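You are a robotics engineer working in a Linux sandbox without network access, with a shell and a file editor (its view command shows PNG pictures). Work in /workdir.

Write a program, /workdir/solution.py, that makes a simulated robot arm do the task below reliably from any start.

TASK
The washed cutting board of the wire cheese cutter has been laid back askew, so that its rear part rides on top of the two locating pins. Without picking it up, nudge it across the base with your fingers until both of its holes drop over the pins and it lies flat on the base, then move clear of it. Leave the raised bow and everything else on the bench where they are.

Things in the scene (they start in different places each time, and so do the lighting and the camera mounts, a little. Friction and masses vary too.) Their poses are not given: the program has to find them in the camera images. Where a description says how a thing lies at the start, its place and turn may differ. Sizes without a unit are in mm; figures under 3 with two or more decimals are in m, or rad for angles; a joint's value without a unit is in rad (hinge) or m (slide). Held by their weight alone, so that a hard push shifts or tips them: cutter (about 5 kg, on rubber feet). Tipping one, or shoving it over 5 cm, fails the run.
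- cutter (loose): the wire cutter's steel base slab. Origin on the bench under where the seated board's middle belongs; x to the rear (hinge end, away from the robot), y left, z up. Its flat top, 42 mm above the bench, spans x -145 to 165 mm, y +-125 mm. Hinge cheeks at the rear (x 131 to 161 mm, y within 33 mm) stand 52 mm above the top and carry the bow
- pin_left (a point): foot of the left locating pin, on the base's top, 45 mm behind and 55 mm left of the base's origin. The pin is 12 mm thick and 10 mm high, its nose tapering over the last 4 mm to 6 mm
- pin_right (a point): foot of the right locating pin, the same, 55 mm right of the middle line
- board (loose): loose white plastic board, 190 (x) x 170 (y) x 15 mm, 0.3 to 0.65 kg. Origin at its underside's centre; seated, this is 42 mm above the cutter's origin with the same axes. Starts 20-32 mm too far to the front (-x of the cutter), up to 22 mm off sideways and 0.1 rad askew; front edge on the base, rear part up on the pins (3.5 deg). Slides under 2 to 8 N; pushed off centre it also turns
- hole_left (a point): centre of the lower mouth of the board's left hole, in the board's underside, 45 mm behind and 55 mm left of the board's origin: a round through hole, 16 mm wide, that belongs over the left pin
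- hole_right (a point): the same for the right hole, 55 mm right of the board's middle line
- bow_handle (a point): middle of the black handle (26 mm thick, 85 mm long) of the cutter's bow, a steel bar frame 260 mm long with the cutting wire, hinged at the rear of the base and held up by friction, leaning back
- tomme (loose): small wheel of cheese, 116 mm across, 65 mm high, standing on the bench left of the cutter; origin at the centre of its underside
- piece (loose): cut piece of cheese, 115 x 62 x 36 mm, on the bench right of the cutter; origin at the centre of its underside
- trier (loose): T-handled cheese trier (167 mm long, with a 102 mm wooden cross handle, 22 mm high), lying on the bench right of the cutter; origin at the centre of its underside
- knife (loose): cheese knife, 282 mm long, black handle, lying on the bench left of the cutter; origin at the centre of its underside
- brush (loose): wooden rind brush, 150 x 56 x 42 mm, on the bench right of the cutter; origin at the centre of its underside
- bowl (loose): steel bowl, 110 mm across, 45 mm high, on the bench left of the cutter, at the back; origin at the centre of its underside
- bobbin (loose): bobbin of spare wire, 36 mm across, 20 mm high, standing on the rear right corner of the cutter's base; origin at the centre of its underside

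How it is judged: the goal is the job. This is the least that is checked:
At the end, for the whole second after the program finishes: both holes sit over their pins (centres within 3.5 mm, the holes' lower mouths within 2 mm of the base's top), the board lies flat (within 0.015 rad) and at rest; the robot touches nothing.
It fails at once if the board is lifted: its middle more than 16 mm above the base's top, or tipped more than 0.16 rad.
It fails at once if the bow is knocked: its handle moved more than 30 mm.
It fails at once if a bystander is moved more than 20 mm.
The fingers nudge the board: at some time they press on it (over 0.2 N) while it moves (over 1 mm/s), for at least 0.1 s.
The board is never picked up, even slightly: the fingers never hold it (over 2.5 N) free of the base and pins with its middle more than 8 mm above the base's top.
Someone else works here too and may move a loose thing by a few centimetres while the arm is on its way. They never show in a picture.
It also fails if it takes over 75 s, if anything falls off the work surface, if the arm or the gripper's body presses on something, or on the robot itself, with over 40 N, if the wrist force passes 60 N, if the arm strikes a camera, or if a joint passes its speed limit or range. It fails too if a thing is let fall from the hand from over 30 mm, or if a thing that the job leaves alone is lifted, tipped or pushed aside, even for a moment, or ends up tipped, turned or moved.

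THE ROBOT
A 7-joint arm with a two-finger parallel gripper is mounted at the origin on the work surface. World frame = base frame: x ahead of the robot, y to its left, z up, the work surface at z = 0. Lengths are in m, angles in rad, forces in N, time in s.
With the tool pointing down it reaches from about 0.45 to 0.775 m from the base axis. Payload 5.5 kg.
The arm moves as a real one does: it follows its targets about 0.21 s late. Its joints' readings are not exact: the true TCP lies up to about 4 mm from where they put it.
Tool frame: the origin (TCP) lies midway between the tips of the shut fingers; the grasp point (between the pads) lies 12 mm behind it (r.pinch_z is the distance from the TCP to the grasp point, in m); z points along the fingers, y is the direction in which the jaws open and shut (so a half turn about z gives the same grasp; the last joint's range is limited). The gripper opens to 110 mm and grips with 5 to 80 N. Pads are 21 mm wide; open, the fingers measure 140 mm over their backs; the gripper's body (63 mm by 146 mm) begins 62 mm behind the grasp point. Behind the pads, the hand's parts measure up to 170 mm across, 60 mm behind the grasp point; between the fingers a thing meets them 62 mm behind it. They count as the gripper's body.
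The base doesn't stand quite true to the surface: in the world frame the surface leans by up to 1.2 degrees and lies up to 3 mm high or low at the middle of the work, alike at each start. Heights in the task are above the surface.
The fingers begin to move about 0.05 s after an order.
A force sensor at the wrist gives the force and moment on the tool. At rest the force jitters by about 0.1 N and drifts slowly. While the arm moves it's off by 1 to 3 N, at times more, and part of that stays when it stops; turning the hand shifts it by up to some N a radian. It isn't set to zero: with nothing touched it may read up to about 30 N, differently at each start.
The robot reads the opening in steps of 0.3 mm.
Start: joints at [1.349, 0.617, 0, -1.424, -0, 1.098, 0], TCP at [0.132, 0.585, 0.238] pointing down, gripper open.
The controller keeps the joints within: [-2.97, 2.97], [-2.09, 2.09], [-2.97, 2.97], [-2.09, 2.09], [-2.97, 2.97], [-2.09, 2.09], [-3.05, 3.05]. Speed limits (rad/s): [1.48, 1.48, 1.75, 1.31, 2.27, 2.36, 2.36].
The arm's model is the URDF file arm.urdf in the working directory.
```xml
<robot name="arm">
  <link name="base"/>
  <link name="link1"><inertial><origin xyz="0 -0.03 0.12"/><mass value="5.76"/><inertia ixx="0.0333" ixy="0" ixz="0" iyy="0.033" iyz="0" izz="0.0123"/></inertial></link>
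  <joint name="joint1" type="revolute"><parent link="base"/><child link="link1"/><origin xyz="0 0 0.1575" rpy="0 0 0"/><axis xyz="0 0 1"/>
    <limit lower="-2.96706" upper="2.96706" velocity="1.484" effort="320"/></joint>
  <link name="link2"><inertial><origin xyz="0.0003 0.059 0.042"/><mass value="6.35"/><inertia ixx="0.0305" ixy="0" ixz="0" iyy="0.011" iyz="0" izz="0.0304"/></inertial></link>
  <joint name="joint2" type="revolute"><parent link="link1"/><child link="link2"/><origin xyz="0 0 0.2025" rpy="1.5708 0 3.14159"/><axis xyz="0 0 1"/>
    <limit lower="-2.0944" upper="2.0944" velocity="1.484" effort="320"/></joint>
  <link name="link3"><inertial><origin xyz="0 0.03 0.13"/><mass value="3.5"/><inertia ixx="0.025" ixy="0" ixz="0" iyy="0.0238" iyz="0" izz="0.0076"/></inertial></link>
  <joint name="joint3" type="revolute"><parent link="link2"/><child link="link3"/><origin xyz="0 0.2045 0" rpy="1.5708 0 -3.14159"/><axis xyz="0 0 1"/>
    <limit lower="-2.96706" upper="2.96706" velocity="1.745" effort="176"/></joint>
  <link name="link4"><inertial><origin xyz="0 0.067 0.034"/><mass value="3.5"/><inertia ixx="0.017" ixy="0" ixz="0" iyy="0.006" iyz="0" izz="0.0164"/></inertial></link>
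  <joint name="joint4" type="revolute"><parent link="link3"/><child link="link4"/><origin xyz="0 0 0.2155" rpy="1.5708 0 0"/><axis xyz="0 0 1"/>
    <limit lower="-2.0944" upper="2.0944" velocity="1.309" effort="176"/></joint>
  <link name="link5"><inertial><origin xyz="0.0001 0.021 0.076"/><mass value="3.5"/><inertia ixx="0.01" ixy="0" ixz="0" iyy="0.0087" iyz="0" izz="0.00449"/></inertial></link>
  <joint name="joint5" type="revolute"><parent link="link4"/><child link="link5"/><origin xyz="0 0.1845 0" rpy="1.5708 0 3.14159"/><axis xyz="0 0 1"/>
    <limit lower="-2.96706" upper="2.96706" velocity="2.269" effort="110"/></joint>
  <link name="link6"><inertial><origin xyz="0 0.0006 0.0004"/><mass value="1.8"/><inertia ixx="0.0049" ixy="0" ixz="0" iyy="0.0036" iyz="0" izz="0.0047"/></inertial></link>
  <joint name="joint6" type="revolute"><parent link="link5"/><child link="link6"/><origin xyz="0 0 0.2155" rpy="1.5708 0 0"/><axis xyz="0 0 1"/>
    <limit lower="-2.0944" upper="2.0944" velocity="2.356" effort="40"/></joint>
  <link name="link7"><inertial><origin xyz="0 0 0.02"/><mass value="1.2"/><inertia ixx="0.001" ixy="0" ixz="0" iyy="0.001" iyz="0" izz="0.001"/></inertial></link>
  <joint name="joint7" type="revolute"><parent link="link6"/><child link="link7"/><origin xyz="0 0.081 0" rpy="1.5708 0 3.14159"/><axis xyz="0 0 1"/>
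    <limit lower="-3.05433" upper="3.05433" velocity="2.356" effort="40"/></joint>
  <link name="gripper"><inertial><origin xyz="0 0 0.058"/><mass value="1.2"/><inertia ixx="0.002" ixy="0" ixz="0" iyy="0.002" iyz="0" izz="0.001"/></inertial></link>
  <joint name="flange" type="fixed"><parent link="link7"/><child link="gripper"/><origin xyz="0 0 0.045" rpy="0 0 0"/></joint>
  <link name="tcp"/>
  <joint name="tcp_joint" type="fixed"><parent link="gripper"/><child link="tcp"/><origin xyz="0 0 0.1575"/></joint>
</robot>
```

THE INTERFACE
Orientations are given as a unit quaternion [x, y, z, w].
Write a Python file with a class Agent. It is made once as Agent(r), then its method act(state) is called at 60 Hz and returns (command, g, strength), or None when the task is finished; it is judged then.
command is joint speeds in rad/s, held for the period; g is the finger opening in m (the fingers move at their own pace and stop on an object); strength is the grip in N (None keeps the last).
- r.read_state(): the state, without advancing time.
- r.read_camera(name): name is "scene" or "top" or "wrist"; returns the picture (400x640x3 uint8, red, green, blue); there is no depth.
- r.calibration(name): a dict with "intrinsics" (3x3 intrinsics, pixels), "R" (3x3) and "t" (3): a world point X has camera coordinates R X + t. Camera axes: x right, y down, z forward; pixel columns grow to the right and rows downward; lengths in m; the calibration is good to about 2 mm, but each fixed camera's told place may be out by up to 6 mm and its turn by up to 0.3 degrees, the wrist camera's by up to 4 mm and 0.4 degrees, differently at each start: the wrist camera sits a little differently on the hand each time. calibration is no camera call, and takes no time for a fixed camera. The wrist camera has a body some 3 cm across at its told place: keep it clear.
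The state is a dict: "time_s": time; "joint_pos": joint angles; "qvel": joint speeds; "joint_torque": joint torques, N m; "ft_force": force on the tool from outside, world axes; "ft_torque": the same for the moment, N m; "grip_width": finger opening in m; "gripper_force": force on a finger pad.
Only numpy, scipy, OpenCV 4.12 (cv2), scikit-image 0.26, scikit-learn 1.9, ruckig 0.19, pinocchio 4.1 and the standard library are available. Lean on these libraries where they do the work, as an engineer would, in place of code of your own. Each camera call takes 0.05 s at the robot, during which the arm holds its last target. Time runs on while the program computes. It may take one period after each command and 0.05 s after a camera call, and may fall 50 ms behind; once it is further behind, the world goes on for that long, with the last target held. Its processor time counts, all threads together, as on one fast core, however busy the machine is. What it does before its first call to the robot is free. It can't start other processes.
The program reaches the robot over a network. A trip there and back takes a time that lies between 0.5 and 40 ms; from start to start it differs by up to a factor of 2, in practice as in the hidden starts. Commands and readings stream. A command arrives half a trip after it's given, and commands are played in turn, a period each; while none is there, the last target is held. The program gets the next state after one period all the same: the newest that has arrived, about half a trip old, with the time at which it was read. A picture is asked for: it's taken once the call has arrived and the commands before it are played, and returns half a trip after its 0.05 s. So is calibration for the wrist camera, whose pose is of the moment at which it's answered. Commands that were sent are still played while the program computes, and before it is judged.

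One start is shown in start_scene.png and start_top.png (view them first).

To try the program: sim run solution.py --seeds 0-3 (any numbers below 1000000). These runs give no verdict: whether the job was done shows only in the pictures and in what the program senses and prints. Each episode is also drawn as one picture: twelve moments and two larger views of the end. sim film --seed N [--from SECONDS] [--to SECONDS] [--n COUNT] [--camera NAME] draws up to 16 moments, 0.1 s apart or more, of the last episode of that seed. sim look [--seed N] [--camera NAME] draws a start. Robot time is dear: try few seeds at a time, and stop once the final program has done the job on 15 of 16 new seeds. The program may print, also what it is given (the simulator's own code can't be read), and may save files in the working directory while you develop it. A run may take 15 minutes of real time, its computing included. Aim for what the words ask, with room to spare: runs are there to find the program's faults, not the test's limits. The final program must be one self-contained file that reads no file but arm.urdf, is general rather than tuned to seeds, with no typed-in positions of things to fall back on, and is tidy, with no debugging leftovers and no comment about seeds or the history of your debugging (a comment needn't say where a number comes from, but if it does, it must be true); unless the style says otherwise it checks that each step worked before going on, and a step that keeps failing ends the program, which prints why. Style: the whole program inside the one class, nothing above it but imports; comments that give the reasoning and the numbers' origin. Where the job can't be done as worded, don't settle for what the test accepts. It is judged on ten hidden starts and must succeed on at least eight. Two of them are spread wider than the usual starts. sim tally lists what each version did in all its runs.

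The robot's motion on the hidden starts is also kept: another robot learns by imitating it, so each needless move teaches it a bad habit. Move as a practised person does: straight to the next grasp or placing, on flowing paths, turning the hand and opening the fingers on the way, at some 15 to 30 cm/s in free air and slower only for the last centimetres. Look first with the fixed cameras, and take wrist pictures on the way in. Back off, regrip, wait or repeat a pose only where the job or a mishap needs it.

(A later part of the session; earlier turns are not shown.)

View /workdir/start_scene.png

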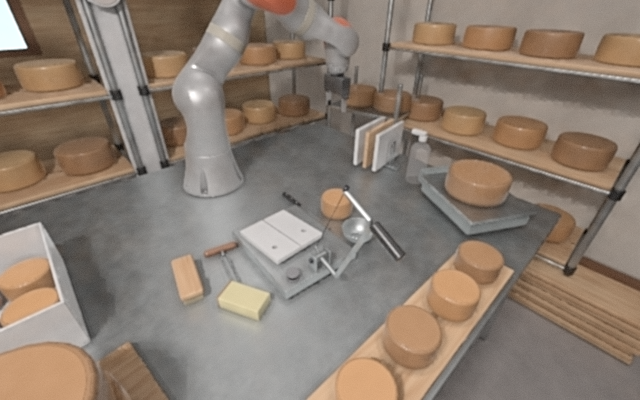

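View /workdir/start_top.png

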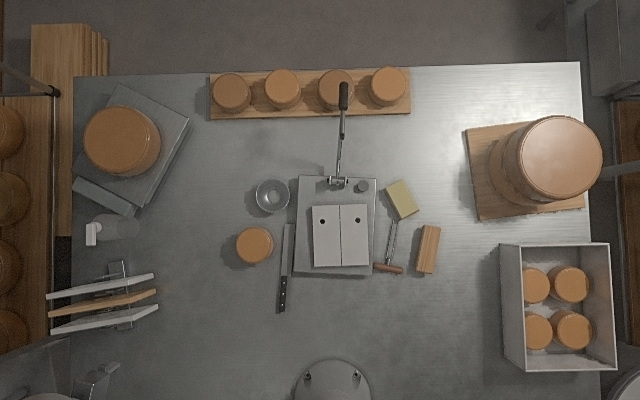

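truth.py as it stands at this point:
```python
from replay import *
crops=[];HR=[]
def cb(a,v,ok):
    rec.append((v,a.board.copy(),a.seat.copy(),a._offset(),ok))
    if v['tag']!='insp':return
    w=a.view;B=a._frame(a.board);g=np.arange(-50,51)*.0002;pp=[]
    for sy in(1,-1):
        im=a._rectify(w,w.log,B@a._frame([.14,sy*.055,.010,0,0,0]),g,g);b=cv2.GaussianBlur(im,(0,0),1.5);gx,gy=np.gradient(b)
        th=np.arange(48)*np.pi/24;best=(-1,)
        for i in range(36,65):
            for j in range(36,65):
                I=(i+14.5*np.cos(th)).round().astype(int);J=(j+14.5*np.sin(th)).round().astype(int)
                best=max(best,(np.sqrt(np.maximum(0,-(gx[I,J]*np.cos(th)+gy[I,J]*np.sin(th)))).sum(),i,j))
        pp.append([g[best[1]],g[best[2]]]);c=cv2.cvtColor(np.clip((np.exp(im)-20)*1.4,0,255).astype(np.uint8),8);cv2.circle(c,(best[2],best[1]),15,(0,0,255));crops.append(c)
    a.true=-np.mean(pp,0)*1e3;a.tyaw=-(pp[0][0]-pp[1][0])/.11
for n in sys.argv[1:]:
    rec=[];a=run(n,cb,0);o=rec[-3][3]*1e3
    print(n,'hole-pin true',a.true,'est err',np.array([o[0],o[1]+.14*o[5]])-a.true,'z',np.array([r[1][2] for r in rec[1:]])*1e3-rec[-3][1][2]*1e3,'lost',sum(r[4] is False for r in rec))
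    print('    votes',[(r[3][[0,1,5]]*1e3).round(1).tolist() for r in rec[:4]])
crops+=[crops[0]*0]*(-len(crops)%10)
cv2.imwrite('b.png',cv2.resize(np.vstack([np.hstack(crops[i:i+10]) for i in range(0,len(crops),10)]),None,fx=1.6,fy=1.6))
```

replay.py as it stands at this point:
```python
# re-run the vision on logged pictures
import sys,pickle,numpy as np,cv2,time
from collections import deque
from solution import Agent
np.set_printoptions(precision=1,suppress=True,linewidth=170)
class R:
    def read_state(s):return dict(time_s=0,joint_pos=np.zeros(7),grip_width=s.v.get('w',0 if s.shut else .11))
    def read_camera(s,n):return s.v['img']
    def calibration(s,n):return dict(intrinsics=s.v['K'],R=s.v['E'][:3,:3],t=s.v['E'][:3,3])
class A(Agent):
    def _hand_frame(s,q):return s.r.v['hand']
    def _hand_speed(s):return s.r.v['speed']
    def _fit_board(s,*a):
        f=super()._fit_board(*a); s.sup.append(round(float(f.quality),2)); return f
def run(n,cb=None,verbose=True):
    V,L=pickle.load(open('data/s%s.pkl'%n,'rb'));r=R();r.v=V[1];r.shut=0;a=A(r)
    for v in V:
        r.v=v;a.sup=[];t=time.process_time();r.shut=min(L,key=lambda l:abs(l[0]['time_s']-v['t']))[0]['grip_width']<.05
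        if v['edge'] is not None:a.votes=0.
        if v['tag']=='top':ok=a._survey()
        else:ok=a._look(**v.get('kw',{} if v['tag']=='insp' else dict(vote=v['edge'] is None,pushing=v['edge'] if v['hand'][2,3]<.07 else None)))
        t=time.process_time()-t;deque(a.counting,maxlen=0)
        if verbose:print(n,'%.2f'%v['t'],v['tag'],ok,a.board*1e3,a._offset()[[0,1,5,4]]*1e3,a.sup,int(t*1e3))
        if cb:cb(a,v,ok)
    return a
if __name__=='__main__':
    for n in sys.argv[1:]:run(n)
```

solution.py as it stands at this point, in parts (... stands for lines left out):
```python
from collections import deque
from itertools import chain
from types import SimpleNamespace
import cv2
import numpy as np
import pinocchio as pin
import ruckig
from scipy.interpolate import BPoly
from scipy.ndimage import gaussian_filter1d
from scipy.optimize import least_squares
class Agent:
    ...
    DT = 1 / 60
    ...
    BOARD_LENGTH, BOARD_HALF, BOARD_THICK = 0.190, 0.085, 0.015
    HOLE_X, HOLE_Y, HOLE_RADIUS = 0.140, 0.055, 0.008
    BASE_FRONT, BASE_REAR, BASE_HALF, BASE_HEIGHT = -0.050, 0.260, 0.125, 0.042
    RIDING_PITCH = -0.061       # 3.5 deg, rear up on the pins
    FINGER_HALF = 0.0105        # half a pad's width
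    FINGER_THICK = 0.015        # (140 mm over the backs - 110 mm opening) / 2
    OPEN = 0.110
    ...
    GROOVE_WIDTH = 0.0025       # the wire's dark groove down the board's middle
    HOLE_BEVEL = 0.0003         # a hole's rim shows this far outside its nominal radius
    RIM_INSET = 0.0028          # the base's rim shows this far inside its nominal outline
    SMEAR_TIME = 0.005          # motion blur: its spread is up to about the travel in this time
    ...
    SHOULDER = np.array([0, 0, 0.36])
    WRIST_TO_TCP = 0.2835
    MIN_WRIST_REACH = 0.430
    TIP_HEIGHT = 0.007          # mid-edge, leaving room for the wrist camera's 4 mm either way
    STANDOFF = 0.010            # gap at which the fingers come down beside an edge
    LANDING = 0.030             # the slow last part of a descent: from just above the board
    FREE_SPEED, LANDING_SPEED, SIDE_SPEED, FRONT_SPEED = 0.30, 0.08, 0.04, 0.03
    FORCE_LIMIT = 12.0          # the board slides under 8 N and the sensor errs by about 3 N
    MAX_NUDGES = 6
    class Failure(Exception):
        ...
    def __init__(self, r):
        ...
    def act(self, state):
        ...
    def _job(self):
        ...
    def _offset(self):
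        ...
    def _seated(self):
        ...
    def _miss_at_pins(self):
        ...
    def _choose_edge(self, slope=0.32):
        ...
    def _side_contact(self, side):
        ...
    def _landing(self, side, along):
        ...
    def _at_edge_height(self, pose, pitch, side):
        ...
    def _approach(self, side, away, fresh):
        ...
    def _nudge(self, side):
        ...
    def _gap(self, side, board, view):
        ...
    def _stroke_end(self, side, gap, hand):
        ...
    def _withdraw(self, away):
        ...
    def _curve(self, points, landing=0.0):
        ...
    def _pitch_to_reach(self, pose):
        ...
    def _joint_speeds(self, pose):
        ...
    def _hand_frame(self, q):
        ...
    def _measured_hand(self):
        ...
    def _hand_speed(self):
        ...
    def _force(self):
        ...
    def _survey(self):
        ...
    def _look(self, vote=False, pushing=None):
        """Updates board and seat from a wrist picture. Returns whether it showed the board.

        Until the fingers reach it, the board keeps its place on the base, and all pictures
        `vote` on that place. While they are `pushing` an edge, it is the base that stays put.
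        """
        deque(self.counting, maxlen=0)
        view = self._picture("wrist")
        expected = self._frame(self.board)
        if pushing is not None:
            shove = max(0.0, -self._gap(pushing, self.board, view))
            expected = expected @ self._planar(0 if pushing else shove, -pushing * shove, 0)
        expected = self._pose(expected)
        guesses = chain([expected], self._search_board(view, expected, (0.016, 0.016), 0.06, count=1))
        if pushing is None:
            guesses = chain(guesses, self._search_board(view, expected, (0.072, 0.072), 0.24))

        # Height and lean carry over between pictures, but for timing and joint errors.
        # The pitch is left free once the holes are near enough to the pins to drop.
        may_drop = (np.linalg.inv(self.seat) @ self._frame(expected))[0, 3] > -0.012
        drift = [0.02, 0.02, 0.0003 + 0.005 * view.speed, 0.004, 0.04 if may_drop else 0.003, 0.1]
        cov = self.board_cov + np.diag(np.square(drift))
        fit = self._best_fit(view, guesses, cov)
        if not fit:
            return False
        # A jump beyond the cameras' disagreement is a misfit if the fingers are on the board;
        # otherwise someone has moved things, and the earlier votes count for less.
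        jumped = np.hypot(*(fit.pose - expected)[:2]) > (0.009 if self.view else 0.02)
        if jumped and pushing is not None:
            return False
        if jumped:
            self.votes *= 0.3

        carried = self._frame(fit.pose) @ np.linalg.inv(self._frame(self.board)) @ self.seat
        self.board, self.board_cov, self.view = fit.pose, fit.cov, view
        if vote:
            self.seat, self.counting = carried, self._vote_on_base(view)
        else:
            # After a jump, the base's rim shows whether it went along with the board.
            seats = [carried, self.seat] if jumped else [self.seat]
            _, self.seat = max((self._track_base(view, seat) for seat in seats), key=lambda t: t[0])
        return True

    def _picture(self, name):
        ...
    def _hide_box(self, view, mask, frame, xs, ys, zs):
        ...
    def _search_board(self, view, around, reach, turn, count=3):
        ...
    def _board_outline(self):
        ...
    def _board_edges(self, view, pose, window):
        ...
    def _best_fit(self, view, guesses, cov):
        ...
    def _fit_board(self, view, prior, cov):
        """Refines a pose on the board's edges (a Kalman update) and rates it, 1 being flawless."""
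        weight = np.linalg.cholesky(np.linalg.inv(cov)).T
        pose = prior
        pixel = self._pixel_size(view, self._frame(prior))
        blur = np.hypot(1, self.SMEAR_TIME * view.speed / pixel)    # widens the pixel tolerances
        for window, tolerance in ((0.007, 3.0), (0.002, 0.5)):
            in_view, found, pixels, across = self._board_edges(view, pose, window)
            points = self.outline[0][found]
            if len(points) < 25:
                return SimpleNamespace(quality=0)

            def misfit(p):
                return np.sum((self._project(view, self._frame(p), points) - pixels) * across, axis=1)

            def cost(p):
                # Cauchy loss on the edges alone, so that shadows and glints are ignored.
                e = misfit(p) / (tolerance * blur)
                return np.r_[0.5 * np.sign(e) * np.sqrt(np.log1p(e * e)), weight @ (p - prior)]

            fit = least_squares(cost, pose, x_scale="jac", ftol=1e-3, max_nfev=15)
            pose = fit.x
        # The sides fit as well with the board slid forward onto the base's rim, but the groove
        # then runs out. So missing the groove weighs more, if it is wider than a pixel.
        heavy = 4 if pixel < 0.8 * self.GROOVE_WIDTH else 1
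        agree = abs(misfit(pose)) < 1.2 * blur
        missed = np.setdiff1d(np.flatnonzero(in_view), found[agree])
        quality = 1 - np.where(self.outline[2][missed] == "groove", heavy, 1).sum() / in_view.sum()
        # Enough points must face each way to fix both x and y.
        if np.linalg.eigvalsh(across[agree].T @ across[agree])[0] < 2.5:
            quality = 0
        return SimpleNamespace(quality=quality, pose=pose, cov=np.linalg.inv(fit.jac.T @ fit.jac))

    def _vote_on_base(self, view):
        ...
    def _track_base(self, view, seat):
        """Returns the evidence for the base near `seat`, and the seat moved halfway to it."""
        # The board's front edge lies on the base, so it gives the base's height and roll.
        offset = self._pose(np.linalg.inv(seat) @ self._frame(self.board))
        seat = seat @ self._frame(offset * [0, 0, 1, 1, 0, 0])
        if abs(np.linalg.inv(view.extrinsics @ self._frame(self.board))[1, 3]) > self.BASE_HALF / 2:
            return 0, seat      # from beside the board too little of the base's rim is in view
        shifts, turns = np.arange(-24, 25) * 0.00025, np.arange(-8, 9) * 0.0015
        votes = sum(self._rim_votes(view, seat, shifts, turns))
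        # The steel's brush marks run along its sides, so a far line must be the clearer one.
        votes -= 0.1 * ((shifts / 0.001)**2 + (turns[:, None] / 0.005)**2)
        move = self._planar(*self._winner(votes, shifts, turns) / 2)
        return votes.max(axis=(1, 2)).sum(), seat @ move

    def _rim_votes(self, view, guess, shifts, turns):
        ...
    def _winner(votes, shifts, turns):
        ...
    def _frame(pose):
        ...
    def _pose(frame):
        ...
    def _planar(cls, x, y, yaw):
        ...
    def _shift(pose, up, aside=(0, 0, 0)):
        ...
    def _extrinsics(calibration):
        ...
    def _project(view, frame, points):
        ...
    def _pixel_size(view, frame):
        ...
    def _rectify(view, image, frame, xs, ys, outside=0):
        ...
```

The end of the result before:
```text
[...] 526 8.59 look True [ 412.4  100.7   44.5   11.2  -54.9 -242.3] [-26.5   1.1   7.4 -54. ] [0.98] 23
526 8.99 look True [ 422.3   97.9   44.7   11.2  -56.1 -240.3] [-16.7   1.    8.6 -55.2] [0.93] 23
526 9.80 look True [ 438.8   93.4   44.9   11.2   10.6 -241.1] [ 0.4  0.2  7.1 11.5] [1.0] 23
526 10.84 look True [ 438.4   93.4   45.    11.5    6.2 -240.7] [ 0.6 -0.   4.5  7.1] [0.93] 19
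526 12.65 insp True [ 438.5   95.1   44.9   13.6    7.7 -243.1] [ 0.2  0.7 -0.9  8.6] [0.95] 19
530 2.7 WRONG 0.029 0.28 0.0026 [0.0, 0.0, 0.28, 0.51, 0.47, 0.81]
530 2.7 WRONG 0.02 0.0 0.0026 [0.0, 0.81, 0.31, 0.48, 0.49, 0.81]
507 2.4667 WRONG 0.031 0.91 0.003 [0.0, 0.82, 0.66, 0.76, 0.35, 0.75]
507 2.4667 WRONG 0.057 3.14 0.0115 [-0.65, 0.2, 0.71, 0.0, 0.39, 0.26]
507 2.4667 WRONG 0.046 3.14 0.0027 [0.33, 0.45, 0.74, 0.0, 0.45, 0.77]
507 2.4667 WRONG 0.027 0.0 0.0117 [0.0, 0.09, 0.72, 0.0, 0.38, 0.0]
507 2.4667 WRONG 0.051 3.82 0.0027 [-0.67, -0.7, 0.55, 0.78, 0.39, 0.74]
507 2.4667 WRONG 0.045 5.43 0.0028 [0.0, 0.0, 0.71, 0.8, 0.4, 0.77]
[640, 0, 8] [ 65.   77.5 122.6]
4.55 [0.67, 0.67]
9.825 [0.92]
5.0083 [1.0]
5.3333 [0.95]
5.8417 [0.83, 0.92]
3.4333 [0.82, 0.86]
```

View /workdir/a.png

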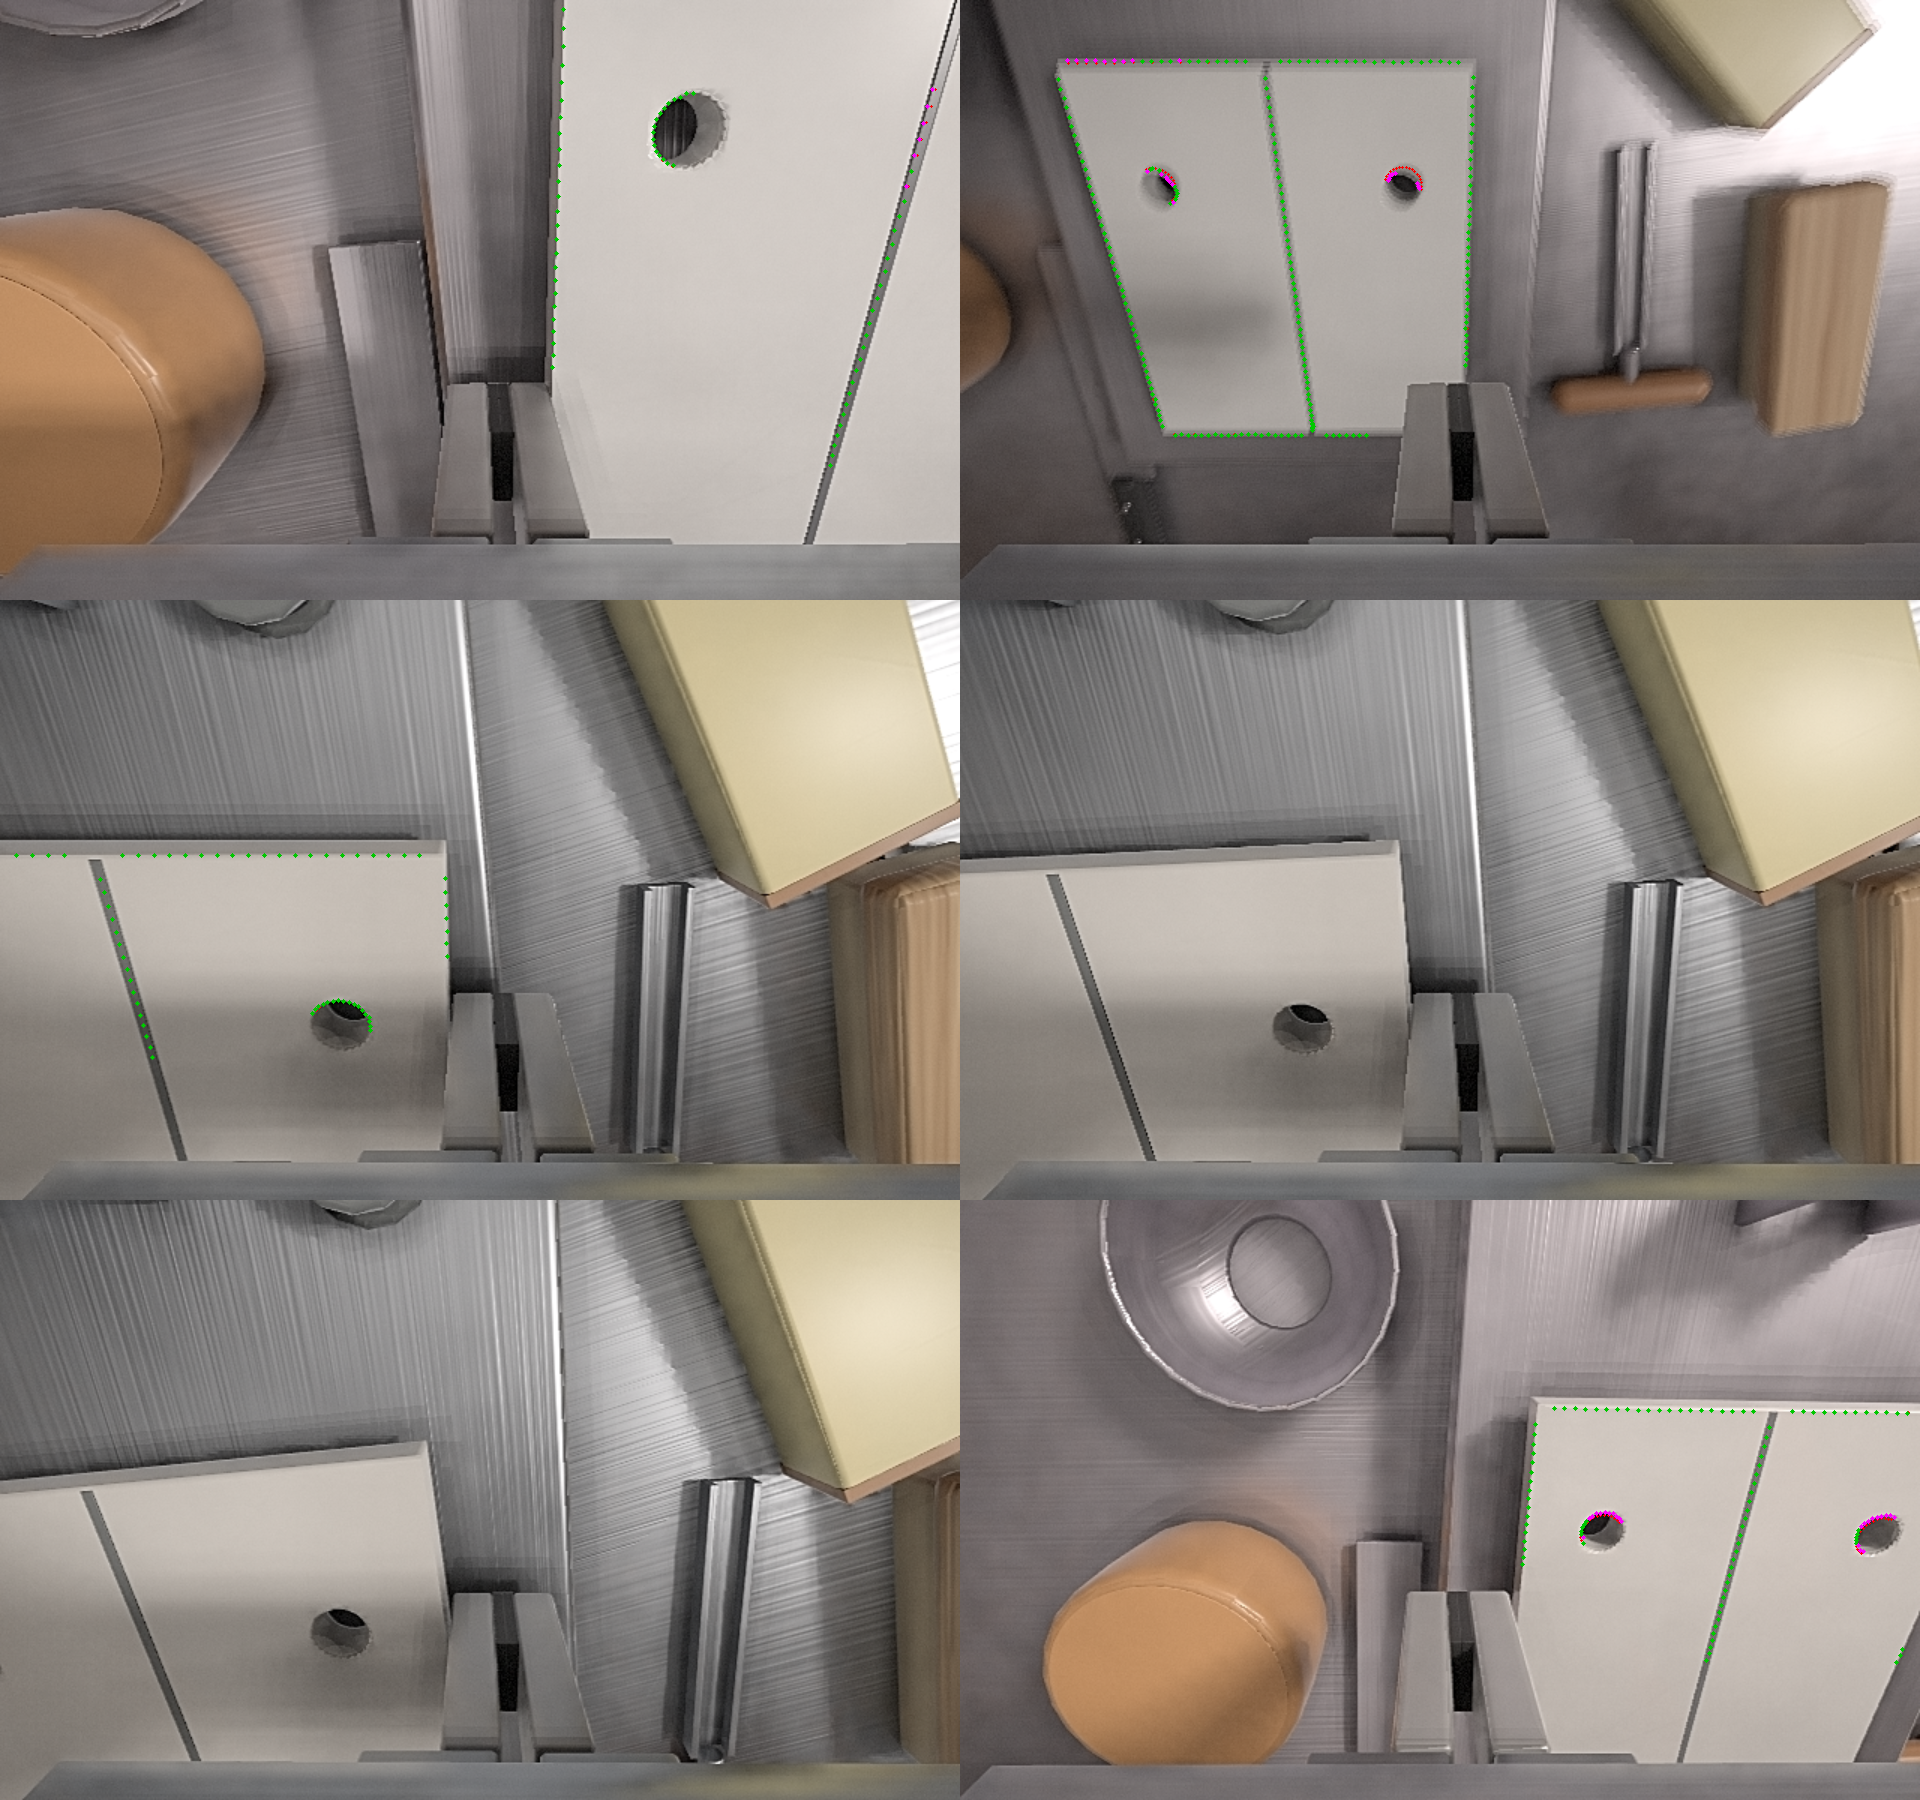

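```bash
cd /workdir; export OMP_NUM_THREADS=1; python3 - <<'E'
s=open('solution.py').read()
def rep(a,b):
    global s
    assert s.count(a)==1,(s.count(a),a)
    s=s.replace(a,b)
def block(a,b,new):
    global s
    i=s.index(a);j=s.index(b,i);s=s[:i]+new+s[j:]
block("        # A jump beyond","        if jumped:\n",'''        if pushing is not None:
            # A pushed board turns about the fingers; a fit that has it jump past them is wrong.
            was, now = (np.linalg.inv(self._frame(p)) @ view.hand for p in (expected, fit.pose))
            if np.hypot(*(now - was)[:2, 3]) > 0.009:
                return False
        # A jump beyond the cameras' disagreement, with no finger on the board, means that
        # someone has moved things, so the earlier votes count for less.
        jump = np.hypot(*(fit.pose - expected)[:2])
        jumped = pushing is None and jump > (0.009 if self.view else 0.02)
''')
rep('''        seat = seat @ self._frame(offset * [0, 0, 1, 1, 0, 0])
''','''        offset[4] -= self.RIDING_PITCH
        seat = seat @ self._frame(offset * [0, 0, 1, 1, offset[0] < -0.018, 0])
''')
rep("so it gives the base's height and roll.","so it gives the base's height and roll;\n        # far from its seat the board rides at a known angle, which gives the pitch too.")
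rep('''        agree = abs(misfit(pose)) < 1.2 * blur
''','''        groove = self.outline[2] == "groove"
        agree = abs(misfit(pose)) < np.maximum(1.2 * blur, groove[found] * self.GROOVE_WIDTH / 2 / pixel)
''')
rep('self.outline[2][missed] == "groove"','groove[missed]')
open('solution.py','w').write(s)
E
S="0 1 2 3 4 5 6 521 530 526 504 507 512"; python3 truth.py $S | grep -v votes; for s in $S; do python3 replay.py $s | tail -3 | head -2; done; cat solution.py
```

```text
0 hole-pin true [ 0.2 -0. ] est err [-0.  -0.6] z [-4.8 -3.  -0.5 -0.2 -0.3 -0.2  0.   0.2  0.3] lost 0
1 hole-pin true [ 2. -0.] est err [0.4 0. ] z [-1.6 -1.6 -1.3 -0.9 -1.  -1.  -0.5 -0.2 -0.2 -0.   0.1  0.   0.  -0.1 -0.1] lost 0
2 hole-pin true [0.3 0.6] est err [ 0.6 -0.6] z [-1.3 -1.7 -1.2 -1.6 -1.5 -1.4 -1.2 -1.1 -1.  -0.5 -0.4 -0.2  0.   0.  -0. ] lost 0
3 hole-pin true [0.3 0.4] est err [-0.1 -0.5] z [-4.3 -1.  -0.5 -0.2 -0.2 -0.1 -0.   0.  -0.1  0.1] lost 0
4 hole-pin true [0.7 0.4] est err [-0.3 -0.7] z [-1.2 -0.4 -0.1  0.1  0.2  0.1 -0.  -0.7 -0.4 -0.2 -0.1 -0.   0.   0.1  0.2] lost 0
5 hole-pin true [1.9 0.2] est err [-0.4  0.2] z [ 0.1  0.8  1.5  1.1  0.8  0.9 -0.  -0.  -0.1 -0.   0.   0.  -0.   0. ] lost 0
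6 hole-pin true [ 0.3 -0.1] est err [ 0.4 -0.7] z [-4.2 -2.9 -2.4 -2.4 -1.9 -2.1 -1.  -0.4 -0.4 -0.2 -0.1  0.  -0.1 -0. ] lost 0
521 hole-pin true [1.  0.4] est err [0.6 0.5] z [-1.5 -0.6 -0.2 -0.4 -0.5 -0.6 -0.4 -1.1 -0.6 -0.2 -0.1 -0.   0.   0.2  0.2] lost 0
530 hole-pin true [1.4 0.2] est err [-0.  -0.9] z [-3.8 -0.8 -0.1 -0.3 -0.1 -0.1 -0.1  0.   0.3  0.2] lost 0
526 hole-pin true [0.3 0.3] est err [-0.   0.6] z [-1.1 -1.  -2.3 -1.7 -1.4 -1.3 -1.3 -1.  -1.  -1.1 -0.5 -0.3 -0.2  0.   0.1  0. ] lost 0
504 hole-pin true [ 0.8 -0.8] est err [0.6 0.2] z [-3.8 -1.4 -0.3 -0.9 -0.6 -0.6 -0.5 -0.1  0.  -0.5 -0.5] lost 0
507 hole-pin true [-0.5  1.3] est err [0.7 0.2] z [-5.8 -1.9 -0.7 -0.7 -0.7 -0.7 -0.7 -0.5 -0.7 -1.2 -0.8  0.3  0.  -0.2  0.   0.3 -0.1] lost 0
512 hole-pin true [1.3 1. ] est err [ 0.2 -0.2] z [-3.4 -0.3  0.9  0.9  1.5 -0.2  0.1  0.1  0.   0.  -0.   3.8  3.3  1.8  4.5  0.8 -1.4 -0.8 -0.1  0.   0.   0.4  0.5] lost 0
0 5.95 look True [ 471.4  -14.4   44.3   20.5   12.8 -252.7] [ 0.2 -0.2 -2.8  5.9] [0.98] 19
0 7.12 look True [ 471.   -13.4   44.5   20.8   10.4 -252. ] [-0.6  0.4 -2.7  3.6] [1.0] 15
1 8.97 look True [397.5 111.8  45.2  16.8   0.7 217.5] [ 2.4 -0.1  0.7 -0. ] [0.98] 19
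1 10.12 look True [396.6 112.2  45.1  17.8   3.8 217.4] [2.1 0.5 1.3 3.1] [0.89] 16
2 9.78 look True [ 446.8  -22.5   42.5    9.9    9.8 -215.6] [ 0.9 -0.3  2.6  2.6] [0.94] 20
2 10.94 look True [ 446.4  -22.4   42.5   10.7    4.9 -215.5] [ 0.7 -0.  -0.3 -2.3] [1.0] 16
3 5.67 look True [411.3  14.7  44.9  17.3   5.9  31.1] [ 0.2  0.2 -2.2  1.2] [0.91] 21
3 6.83 look True [410.8  15.2  44.8  16.6  -2.7  30.3] [ 0.   0.4 -2.1 -7.5] [1.0] 16
4 8.89 look True [ 455.7   65.1   40.9   15.7   12.2 -214.9] [ 0.4 -0.3  0.3  2.7] [0.94] 21
4 10.06 look True [ 455.3   65.7   41.    14.6   -0.  -216.9] [ 0.4  0.3 -2.3 -9.5] [1.0] 16
5 9.24 look True [ 454.5   30.    41.3   14.2    5.6 -120.9] [ 1.5 -0.2  4.2  2. ] [0.97] 21
5 10.40 look True [ 454.1   30.1   41.3   14.8    3.7 -119.7] [ 1.5 -0.1  3.2  0.1] [0.93] 17
6 9.00 look True [467.1 -77.4  44.4  18.6   9.6 -74.1] [ 0.7  0.3 -7.9  3.5] [1.0] 24
6 10.16 look True [466.7 -76.8  44.3  19.3   9.9 -73.4] [ 0.1  0.7 -6.4  3.8] [1.0] 19
521 9.75 look True [ 399.2 -136.4   40.2   13.7    5.2 -230.2] [1.6 0.4 3.4 2.8] [0.83, 0.96] 44
521 10.80 look True [ 399.5 -136.6   40.5   12.4   -8.4 -228.1] [  1.8   0.1   4.1 -10.8] [0.99] 17
530 5.81 look True [469.5 -46.5  40.2  18.2  -1.1  20.5] [ 1.4  0.  -5.3  2.5] [0.94] 20
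530 6.86 look True [469.8 -46.   40.5  18.   -1.8  21.4] [ 1.8  0.6 -4.4  1.7] [0.99] 16
526 9.80 look True [ 438.8   93.4   44.9   11.3   10.6 -241.1] [0.3 0.5 2.5 4. ] [1.0] 20
526 10.84 look True [ 438.4   93.4   45.    11.5    6.2 -240.7] [ 0.4  0.2  2.2 -0.4] [0.93] 17
504 6.39 look True [ 470.2 -111.5   42.    20.5    7.2   88.4] [ 1.4  0.5 -8.   6.6] [0.94] 24
504 7.43 look True [ 470.  -110.4   41.5   22.1    0.4   87.1] [ 1.1  0.9 -8.3 -0.2] [1.0] 20
507 9.36 look True [458.6   4.4  44.3  25.7  -0.6  15.9] [ 0.2 -2.5 29.  10.9] [0.99] 16
507 10.40 look True [458.4   5.1  44.6  20.8   0.7  16.1] [ 0.  -1.9 29.3 12. ] [1.0] 15
512 13.78 look True [ 393.5  131.3   45.2   11.6   11.  -138.3] [ 1.5  1.  -1.1  2. ] [0.99] 23
512 14.82 look True [ 392.6  131.5   45.6   11.4   10.4 -137.6] [1.2 0.7 1.1 1.3] [0.99] 19
from collections import deque
from itertools import chain
from types import SimpleNamespace

import cv2
import numpy as np
import pinocchio as pin
import ruckig
from scipy.interpolate import BPoly
from scipy.ndimage import gaussian_filter1d
from scipy.optimize import least_squares


class Agent:
    """Seats the cheese cutter's board on its two pins by nudging its edges.

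    Seeing. The pins are hidden under the board, so their place follows from the outline of
    the base. Board and base are measured in the same pictures, which cancels the errors of
    the camera mounts and of the joint readings.

    Pushing. Two open fingers on the front edge steer the board like a barrow whose axle is
    the line of the pins: they set its turn and its front edge freely, but can shift it only
    a little sideways at the pins. A larger offset there is first taken out by one nudge on
    a side edge with the fingers shut.

    Frames. A pose is (x, y, z, roll, pitch, yaw), in m and rad. The board's frame lies at
    the middle of its lower front edge, which stays on the base as the rear drops. The "seat"
    is where that frame belongs. The hand's pose is that of the TCP; with all angles zero the
    fingers point down, the jaws open along y and the wrist camera is on the +x side.
    """

    DT = 1 / 60

    # Sizes from the task, with x counted from the board's front edge.
    BOARD_LENGTH, BOARD_HALF, BOARD_THICK = 0.190, 0.085, 0.015
    HOLE_X, HOLE_Y, HOLE_RADIUS = 0.140, 0.055, 0.008
    BASE_FRONT, BASE_REAR, BASE_HALF, BASE_HEIGHT = -0.050, 0.260, 0.125, 0.042
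    RIDING_PITCH = -0.061       # 3.5 deg, rear up on the pins
    FINGER_HALF = 0.0105        # half a pad's width
    FINGER_THICK = 0.015        # (140 mm over the backs - 110 mm opening) / 2
    OPEN = 0.110

    # Measured in pictures.
    GROOVE_WIDTH = 0.0025       # the wire's dark groove down the board's middle
    HOLE_BEVEL = 0.0003         # a hole's rim shows this far outside its nominal radius
    RIM_INSET = 0.0028          # the base's rim shows this far inside its nominal outline
    SMEAR_TIME = 0.005          # motion blur: its spread is up to about the travel in this time

    # The arm, from its URDF. The elbow's limit keeps the wrist 0.412 m from the shoulder.
    SHOULDER = np.array([0, 0, 0.36])
    WRIST_TO_TCP = 0.2835
    MIN_WRIST_REACH = 0.430

    TIP_HEIGHT = 0.007          # mid-edge, leaving room for the wrist camera's 4 mm either way
    STANDOFF = 0.010            # gap at which the fingers come down beside an edge
    LANDING = 0.030             # the slow last part of a descent: from just above the board
    FREE_SPEED, LANDING_SPEED, SIDE_SPEED, FRONT_SPEED = 0.30, 0.08, 0.04, 0.03
    FORCE_LIMIT = 12.0          # the board slides under 8 N and the sensor errs by about 3 N
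    MAX_NUDGES = 6

    class Failure(Exception):
        """A step can't be completed; the text says why."""

    def __init__(self, r):
        cv2.setNumThreads(1)
        self.r = r
        self.model = pin.buildModelFromUrdf("arm.urdf")
        self.data = self.model.createData()
        self.tcp = self.model.getFrameId("tcp")
        self.outline = self._board_outline()

        self.state = r.read_state()
        self.history = deque([self.state], maxlen=30)
        self.q = np.array(self.state["joint_pos"])          # commanded joints
        self.hand = self._pose(self._hand_frame(self.q))    # commanded hand pose
        self.opening = self.OPEN
        # The arm is still at rest, so the told camera pose and the joints belong together.
        self.wrist = r.calibration("wrist")
        self.camera_from_hand = self._extrinsics(self.wrist) @ self._hand_frame(self.q)

        self.board = self.board_cov = None   # the board's pose in the world, its covariance
        self.seat = None                     # the seat's frame in the world
        self.votes = 0.0                     # evidence for the base's place under the board
        self.counting = iter(())             # a count of such votes, under way
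        self.view = None                     # the latest wrist picture that showed the board
        self.script = self._job()

    def act(self, state):
        self.state = state
        self.history.append(state)
        next(self.counting, None)
        try:
            self.hand = next(self.script)
        except StopIteration:
            return None
        except self.Failure as why:
            print(f"Stopped: {why}")
            return None
        return self._joint_speeds(self.hand), self.opening, 30.0

    # ------------------------------------------------------------------ the job

    def _job(self):
        """Yields one hand pose per period. Usually: one side nudge if needed, one from the front."""
        self._survey()
        away = None     # the direction that frees the fingers from the edge last approached
        fresh = True    # the base's place under the board is still being voted on
        for _ in range(self.MAX_NUDGES):
            side = self._choose_edge()
            landed = yield from self._approach(side, away, fresh)
            away = self.seat[:3, 1] * side if side else -self.seat[:3, 0]
            if not landed:
                continue
            yield from self._nudge(side)
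            # Past the pins, only a push on the rear edge would help, and the bow is in the way.
            if self._seated() or self._offset()[0] > self.HOLE_RADIUS:
                break
            # A front stroke should have seated the board: if not, measure the base anew.
            fresh, self.votes = not side, 0.0
        yield from self._withdraw(away)
        if not any(self._look() for _ in range(3)):
            raise self.Failure("the wrist camera can't find the board for the final check")
        x, y, _, _, pitch, yaw = self._offset()
        report = f"{x * 1e3:.1f}, {y * 1e3:.1f} mm off, turned {yaw:.3f}, tipped {pitch:.3f} rad"
        if not self._seated():
            raise self.Failure(f"the board has not dropped over its pins ({report})")
        print(f"The board is seated ({report}).")

    def _offset(self):
        """The board's pose relative to its seat."""
        return self._pose(np.linalg.inv(self.seat) @ self._frame(self.board))

    def _seated(self):
        """Near its seat the board can lie flat only with both pins in its holes.

        Caught on even the foot of a pin's taper, it is still tipped 6 / 140 = 0.043 rad.
        """
        x, y, _, _, pitch, _ = self._offset()
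        return abs(pitch) < 0.025 and np.hypot(x, y) < 0.015

    def _miss_at_pins(self):
        """How far the board's middle line passes to the left of the middle of the pins."""
        x, y, _, _, _, yaw = self._offset()
        return y + (self.HOLE_X - x) * np.tan(yaw)

    def _choose_edge(self, slope=0.32):
        """The edge to push next: 0 front, +1 left, -1 right.

        A push from the front is stable while its line, through the board's middle 95 mm
        ahead, passes between the fingers at +-60 mm: a slope of 0.63. Plans allow half of it.
        """
        miss, run = self._miss_at_pins(), -self._offset()[0]
        return 0 if abs(miss) < slope * run else int(np.sign(miss))

    def _side_contact(self, side):
        """Where along a side edge to push, so that the nudge also straightens the board.

        Quasi-static pushing: a finger that sticks at (a, b) from the centre of friction turns
        the board by a / (a^2 + b^2 + c^2) per metre, c (about 80 mm) being the spread of its
        supports. Levers up to 40 mm keep the hand well ahead of the bow.
        """
        x, _, _, _, _, yaw = self._offset()
        lever = np.linspace(-0.04, 0.04, 41)
        contact = self.BOARD_LENGTH / 2 + lever
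        rate = lever / (lever**2 + self.BOARD_HALF**2 + 0.08**2)
        travel = -side * abs(self._miss_at_pins()) / (1 + (self.HOLE_X - x - contact) * rate)
        return contact[np.argmin(abs(yaw + rate * travel))]

    def _landing(self, side, along):
        """The hand's pose just off the edge to be pushed, square to that edge."""
        x, y, _, _, _, yaw = self._offset()
        footprint = self.seat @ self._planar(x, y, yaw)
        if side:
            spot = along, side * (self.BOARD_HALF + self.FINGER_THICK + self.STANDOFF)
        else:
            spot = -self.FINGER_HALF - self.STANDOFF, 0
        pose = self._pose(footprint @ self._planar(*spot, 0))
        return self._at_edge_height(pose, self._pitch_to_reach(pose), side)

    def _at_edge_height(self, pose, pitch, side):
        """Raises a pose on the base's top to where the fingertips meet the board's edge."""
        # A pitched finger's corner hangs below the TCP, and the side edges rise to the rear.
        height = self.TIP_HEIGHT + self.FINGER_HALF * np.sin(pitch) + 0.002 * abs(side)
        return self._shift(np.r_[pose[:4], pitch, pose[5]], height)

    def _approach(self, side, away, fresh):
        """Sweeps to the edge, looking on the way in. Returns whether the fingers got there."""
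        along = self._side_contact(side)
        start, goal = self.hand, self._landing(side, along)
        opening = 0.0 if side else self.OPEN
        if away is None:
            # Stay high over the bench and bow outward where the chord passes near the robot.
            middle = (start + goal) / 2
            middle[:2] *= max(1, 0.47 / np.hypot(*middle[:2]))
            middle[2] = start[2]
            leaving = [middle]
        else:
            # Leave the edge before rising, so as not to drag it up, and hop over the corner.
            leaving = [self._shift(start, 0.01, 0.015 * away), self._shift(start, 0.09, 0.005 * away)]
        # A fresh vote needs views from high enough to show the base on both sides of the board.
        heights, looks = ([0.20, 0.10], [0.16, 0.09, 0.035]) if fresh else ([0.05, 0.06], [0.035])
        points = [start, *leaving, *(self._shift(goal, height) for height in heights), goal]

        rest_force = self._force()
        easing, correction = np.zeros((2, 6))
        for pose, left in self._curve(points, landing=self.LANDING):
            # The fingers may move once above the board's raised rear, 27 mm over the base.
            if self._measured_hand()[2] > goal[2] + 0.025:
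                self.opening = opening
            if looks and left < looks[0]:
                looks.pop(0)
                # The last look may be repeated: the arm slows meanwhile, which cures any blur.
                seen = any(self._look(vote=fresh) for _ in range(1 if looks else 3))
                rest_force = self._force()
                # Don't come down blind, nor at an edge that has turned out to be the wrong one.
                if not looks and not (seen and side == self._choose_edge(0.1 if side else 0.5)):
                    return False
            # New measurements are eased in. The landing waits for them, and for the fingers.
            for _ in range(round(3 / self.DT)):
< truncated lines 259-522 >
...e board's shape.
        detail = np.tanh((flat - local) / 0.08) * seen

        angles = np.arange(-turn, turn + 0.015, 0.03)
        spins = (cv2.getRotationMatrix2D((radius, radius), a, 1) for a in np.degrees(angles))
        plans = (cv2.warpAffine(plan, spin, plan.shape) for spin in spins)
        scores = np.array([cv2.matchTemplate(detail, turned, cv2.TM_CCORR) for turned in plans])
        for rank in range(count):
            a, row, column = np.unravel_index(scores.argmax(), scores.shape)
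            scores[:, max(row - 2, 0):row + 3, max(column - 2, 0):column + 3] = -np.inf
            move = self._planar((row - nx) * cell, (column - ny) * cell, angles[a])
            match = plane @ move @ np.linalg.inv(plane) @ self._frame(around)
            yield self._pose(match)
            if rank == 0 and count > 1:
                # In glare the base's front rim, some 22 mm ahead, can pass for the board's edge.
                yield self._pose(match @ self._planar(0.022, 0, 0))

    def _board_outline(self):
        """Points on the board's top rims and groove, their normals out of the plastic, their kind."""
        length, half = self.BOARD_LENGTH, self.BOARD_HALF
        radius = self.HOLE_RADIUS + self.HOLE_BEVEL
        rows = []
        for x in np.linspace(0.006, length - 0.006, 50):
            rows += [(x, half, 0, 1, "edge"), (x, -half, 0, -1, "edge"), (x, 0, 0, 1, "groove")]
        # The groove's front end counts extra: it shows which line is the board's front edge.
        rows += [(x, 0, 0, 1, "groove") for x in np.linspace(0.003, 0.008, 6)]
        for side in (1, -1):
            for y in side * np.linspace(0.007, half - 0.006, 20):
                rows += [(0, y, -1, 0, "edge"), (length, y, 1, 0, "edge")]
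            # Densely: from close beside the board, one hole may be all that fixes it lengthwise.
            for angle in np.arange(36) * np.pi / 18:
                c, s = np.cos(angle), np.sin(angle)
                rows.append((self.HOLE_X - radius * c, side * self.HOLE_Y - radius * s, c, s, "hole"))
        x, y, nx, ny, kind = map(np.array, zip(*rows))
        return np.c_[x, y, np.full_like(x, self.BOARD_THICK)], np.c_[nx, ny, np.zeros_like(x)], kind

    def _board_edges(self, view, pose, window):
        """Seeks the outline within `window` m of `pose`.

        Returns which of its points are in view, which were found, and the pixels and the
        normals at which these show.
        """
        points, normals, kind = self.outline
        groove = kind == "groove"
        frame = self._frame(pose)
        pixel = self._pixel_size(view, frame @ self._planar(self.BOARD_LENGTH / 3, 0, 0))
        step, margin, beyond = pixel / 4, 16, 48     # spare samples for the filters and the walls
        count = round(max(window, 1.5 * pixel) / step) + margin
        offsets = np.arange(-count, count + beyond + 1) * step
        rays = self._project(view, frame, points[:, None] + offsets[:, None] * normals[:, None])
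        rays = rays.astype(np.float32)
        use = cv2.remap(view.mask, rays, None, cv2.INTER_NEAREST)[:, :-beyond].all(axis=1)

        # Steel in glare can be brighter than the board, so a rim is the first clear change
        # of colour, of either sign, on the way out of the plain plastic.
        profile = cv2.remap(view.colour, rays, None, cv2.INTER_LINEAR)
        smear = self.SMEAR_TIME * view.speed / step
        soft = np.hypot(2.5, smear)
        slope = soft * gaussian_filter1d(profile, soft, axis=1, order=1)
        change = np.linalg.norm(slope, axis=2)
        change[(kind == "hole")[:, None] & (slope.sum(axis=2) > 0)] = 0     # a hole is darker
        width = np.hypot(max(3.0, self.GROOVE_WIDTH / 2 / step), smear)
        grey = profile[groove].sum(axis=2)
        change[groove] = width * gaussian_filter1d(grey - grey[:, :1], width, axis=1, order=2)
        # Where the wall below a rim is in view, either the rim or the wall's foot may be the
        # bolder edge, so the two are sought as a pair. In a hole the foot is often hidden.
        sight = np.linalg.inv(view.extrinsics @ frame)[:3, 3] - points
        wall = self.BOARD_THICK * np.sum(sight * normals, axis=1) / (sight[:, 2] + self.BOARD_THICK)
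        wall = np.where(groove | (wall < pixel / 2), 0, np.round(wall / step)).astype(int)
        foot = np.minimum(np.arange(len(offsets)) + wall[:, None], len(offsets) - 1)
        change = np.sqrt(change.clip(0) * np.take_along_axis(change.clip(0), foot, axis=1))
        use &= (wall == 0) | ((kind == "edge") & (wall < beyond))

        before, here, after = (change[:, margin + i:i - margin - beyond] for i in (-1, 0, 1))
        # A rim must stand clear of the noise, and the groove of the steel's brush marks.
        least = np.maximum(0.5 * here.max(axis=1), 4)
        least[groove] = np.maximum(here[groove].max(axis=1), 0.03 * np.median(grey, axis=1) / width)
        peaks = (here > before) & (here >= after) & (here >= least[:, None])
        rows = np.flatnonzero(use & peaks.any(axis=1))
        at = peaks[rows].argmax(axis=1)
        a, b, c = before[rows, at], here[rows, at], after[rows, at]
        offset = offsets[at + margin] + step * (a - c) / (2 * (a - 2 * b + c))

        points, normals = points[rows], normals[rows]
        found = points + offset[:, None] * normals
        pixels = self._project(view, frame, found)
        tangent = self._project(view, frame, found + 1e-3 * np.cross(normals, [0, 0, 1])) - pixels
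        across = tangent[:, ::-1] * [1, -1] / np.linalg.norm(tangent, axis=1, keepdims=True)
        return use, rows, pixels, across

    def _best_fit(self, view, guesses, cov):
        """Tries guesses until one fits very well or two fit fairly. Returns the best, or None."""
        fits = []
        for guess in guesses:
            fits.append(self._fit_board(view, guess, cov))
            if fits[-1].quality > 0.88 or sum(fit.quality > 0.8 for fit in fits) == 2:
                break
        best = max(fits, key=lambda fit: fit.quality)
        return best if best.quality > 0.55 else None

    def _fit_board(self, view, prior, cov):
        """Refines a pose on the board's edges (a Kalman update) and rates it, 1 being flawless."""
        weight = np.linalg.cholesky(np.linalg.inv(cov)).T
        pose = prior
        pixel = self._pixel_size(view, self._frame(prior))
        blur = np.hypot(1, self.SMEAR_TIME * view.speed / pixel)    # widens the pixel tolerances
        for window, tolerance in ((0.007, 3.0), (0.002, 0.5)):
            in_view, found, pixels, across = self._board_edges(view, pose, window)
            points = self.outline[0][found]
            if len(points) < 25:
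                return SimpleNamespace(quality=0)

            def misfit(p):
                return np.sum((self._project(view, self._frame(p), points) - pixels) * across, axis=1)

            def cost(p):
                # Cauchy loss on the edges alone, so that shadows and glints are ignored.
                e = misfit(p) / (tolerance * blur)
                return np.r_[0.5 * np.sign(e) * np.sqrt(np.log1p(e * e)), weight @ (p - prior)]

            fit = least_squares(cost, pose, x_scale="jac", ftol=1e-3, max_nfev=15)
            pose = fit.x
        # The sides fit as well with the board slid forward onto the base's rim, but the groove
        # then runs out. So missing the groove weighs more, if it is wider than a pixel.
        heavy = 4 if pixel < 0.8 * self.GROOVE_WIDTH else 1
        groove = self.outline[2] == "groove"
        agree = abs(misfit(pose)) < np.maximum(1.2 * blur, groove[found] * self.GROOVE_WIDTH / 2 / pixel)
        missed = np.setdiff1d(np.flatnonzero(in_view), found[agree])
        quality = 1 - np.where(groove[missed], heavy, 1).sum() / in_view.sum()
        # Enough points must face each way to fix both x and y.
        if np.linalg.eigvalsh(across[agree].T @ across[agree])[0] < 2.5:
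            quality = 0
        return SimpleNamespace(quality=quality, pose=pose, cov=np.linalg.inv(fit.jac.T @ fit.jac))

    def _vote_on_base(self, view):
        """Places the seat under the untouched board, by the votes of all pictures so far.

        A generator: the count is spread over several periods, so that the arm needn't wait.
        """
        footprint = self._frame(self.board) @ self._frame([0, 0, 0, 0, -self.RIDING_PITCH, 0])
        # Centred on the middle of the task's 20 to 32 mm, and well beyond all its ranges.
        guess = footprint @ self._planar(0.026, 0, 0)
        shifts, turns = np.arange(-90, 91) * 0.0005, np.arange(-40, 41) * 0.004
        for votes in self._rim_votes(view, guess, shifts, turns):
            self.votes = self.votes + votes
            yield
        self.seat = guess @ self._planar(*self._winner(self.votes, shifts, turns))

    def _track_base(self, view, seat):
        """Returns the evidence for the base near `seat`, and the seat moved halfway to it."""
        # The board's front edge lies on the base, so it gives the base's height and roll;
        # far from its seat the board rides at a known angle, which gives the pitch too.
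        offset = self._pose(np.linalg.inv(seat) @ self._frame(self.board))
        offset[4] -= self.RIDING_PITCH
        seat = seat @ self._frame(offset * [0, 0, 1, 1, offset[0] < -0.018, 0])
        if abs(np.linalg.inv(view.extrinsics @ self._frame(self.board))[1, 3]) > self.BASE_HALF / 2:
            return 0, seat      # from beside the board too little of the base's rim is in view
        shifts, turns = np.arange(-24, 25) * 0.00025, np.arange(-8, 9) * 0.0015
        votes = sum(self._rim_votes(view, seat, shifts, turns))
        # The steel's brush marks run along its sides, so a far line must be the clearer one.
        votes -= 0.1 * ((shifts / 0.001)**2 + (turns[:, None] / 0.005)**2)
        move = self._planar(*self._winner(votes, shifts, turns) / 2)
        return votes.max(axis=(1, 2)).sum(), seat @ move

    def _rim_votes(self, view, guess, shifts, turns):
        """Yields, rim by rim, the evidence that the seat is `guess` turned and then shifted.

        The evidence is indexed by the axis of the shift, the turn and the shift. Steel on a
        steel bench shows only as a faint step or a thin line, of either sign; averaging along
        stretches of about 3 cm lifts it out of the noise.
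        """
        front, rear = self.BASE_FRONT + self.RIM_INSET, self.BASE_REAR - self.RIM_INSET
        half = self.BASE_HALF - self.RIM_INSET
        mask, wide = view.mask.copy(), self.BOARD_HALF + 0.003
        self._hide_box(view, mask, self._frame(self.board), (-0.003, self.BOARD_LENGTH + 0.003),
                       (-wide, wide), (0, self.BOARD_THICK))
        image = np.where(mask, view.log, np.float32("nan"))
        step, pixel = shifts[1] - shifts[0], self._pixel_size(view, guess)
        width = max(0.0003, 0.6 * pixel) / step
        # From near by, the rim's bevel shows as a line, which tells it from a shadow's step.
        line_weight = 2.5 if pixel < 0.002 else 1.3

        for axis, rim, ends, stretches in (
                (0, front, (-half, half), 8), (0, rear, (-half, half), 8),
                (1, half, (front, rear), 10), (1, -half, (front, rear), 10)):
            # One strip about the rim, binned along it, is sheared to each of the turns.
            bins = 6 * stretches
            samples = int(np.ceil((ends[1] - ends[0]) / bins / pixel))
            along = np.linspace(ends[0] + 0.005, ends[1] - 0.005, bins * samples)
            lever = along.reshape(bins, -1).mean(axis=1) * (1 if axis else -1)
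            lines = ((rim + shifts) / np.cos(turns)[:, None, None]
                     + np.outer(np.tan(turns), lever)[..., None])
            across = np.arange(lines.min(), lines.max() + 2 * step, step)
            if axis:
                strip = self._rectify(view, image, guess, along, across, outside=np.nan)
            else:
                strip = self._rectify(view, image, guess, across, along, outside=np.nan).T
            strip = strip.reshape(bins, samples, -1).mean(axis=1)
            columns = ((lines - across[0]) / step).reshape(-1, len(shifts)).astype(np.float32)
            rows = np.tile(np.arange(bins, dtype=np.float32)[:, None], (len(turns), len(shifts)))
            sheared = cv2.remap(strip, columns, rows, cv2.INTER_LINEAR)
            profile = sheared.reshape(len(turns), stretches, -1, len(shifts)).mean(axis=2)

            slope = width * gaussian_filter1d(profile, width, order=1, truncate=3)
            contrast = np.hypot(slope, line_weight * width * np.gradient(slope, axis=2))
            # The logarithm makes a faint line that runs the whole way count for more than a bold
            # piece of knife or shadow. What is out of view counts about like plain steel.
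            votes = np.zeros((2, len(turns), len(shifts)))
            votes[axis] = np.log1p(np.nan_to_num(contrast / 0.006, nan=0.7)).sum(axis=1)
            yield votes

    @staticmethod
    def _winner(votes, shifts, turns):
        """The best-supported (x, y, turn)."""
        best = votes.max(axis=2).sum(axis=0).argmax()
        x, y = shifts[votes[:, best].argmax(axis=1)]
        c, s = np.cos(turns[best]), np.sin(turns[best])
        return np.array([c * x - s * y, s * x + c * y, turns[best]])

    # ------------------------------------------------------------------ geometry

    @staticmethod
    def _frame(pose):
        frame = np.eye(4)
        frame[:3, :3] = pin.rpy.rpyToMatrix(np.array(pose[3:], float))
        frame[:3, 3] = pose[:3]
        return frame

    @staticmethod
    def _pose(frame):
        return np.r_[frame[:3, 3], pin.rpy.matrixToRpy(frame[:3, :3].copy())]

    @classmethod
    def _planar(cls, x, y, yaw):
        return cls._frame([x, y, 0, 0, 0, yaw])

    @staticmethod
    def _shift(pose, up, aside=(0, 0, 0)):
        return pose + np.r_[np.add(aside, [0, 0, up]), 0, 0, 0]

    @staticmethod
    def _extrinsics(calibration):
        return np.vstack([np.c_[calibration["R"], calibration["t"]], [0, 0, 0, 1]])

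    @staticmethod
    def _project(view, frame, points):
        matrix = view.K @ (view.extrinsics @ frame)[:3]
        rays = points @ matrix[:, :3].T + matrix[:, 3]
        return rays[..., :2] / rays[..., 2:]

    @staticmethod
    def _pixel_size(view, frame):
        """Metres per pixel at the frame's origin."""
        return (view.extrinsics @ frame)[2, 3] / view.K[0, 0]

    @staticmethod
    def _rectify(view, image, frame, xs, ys, outside=0):
        """The image on an even grid in the frame's xy plane: a row per x, a column per y."""
        grid = [[0, xs[1] - xs[0], xs[0]], [ys[1] - ys[0], 0, ys[0]], [0, 0, 0], [0, 0, 1]]
        homography = view.K @ (view.extrinsics @ frame)[:3] @ grid
        return cv2.warpPerspective(image, homography, (len(ys), len(xs)), borderValue=outside,
                                   flags=cv2.INTER_LINEAR | cv2.WARP_INVERSE_MAP)
```

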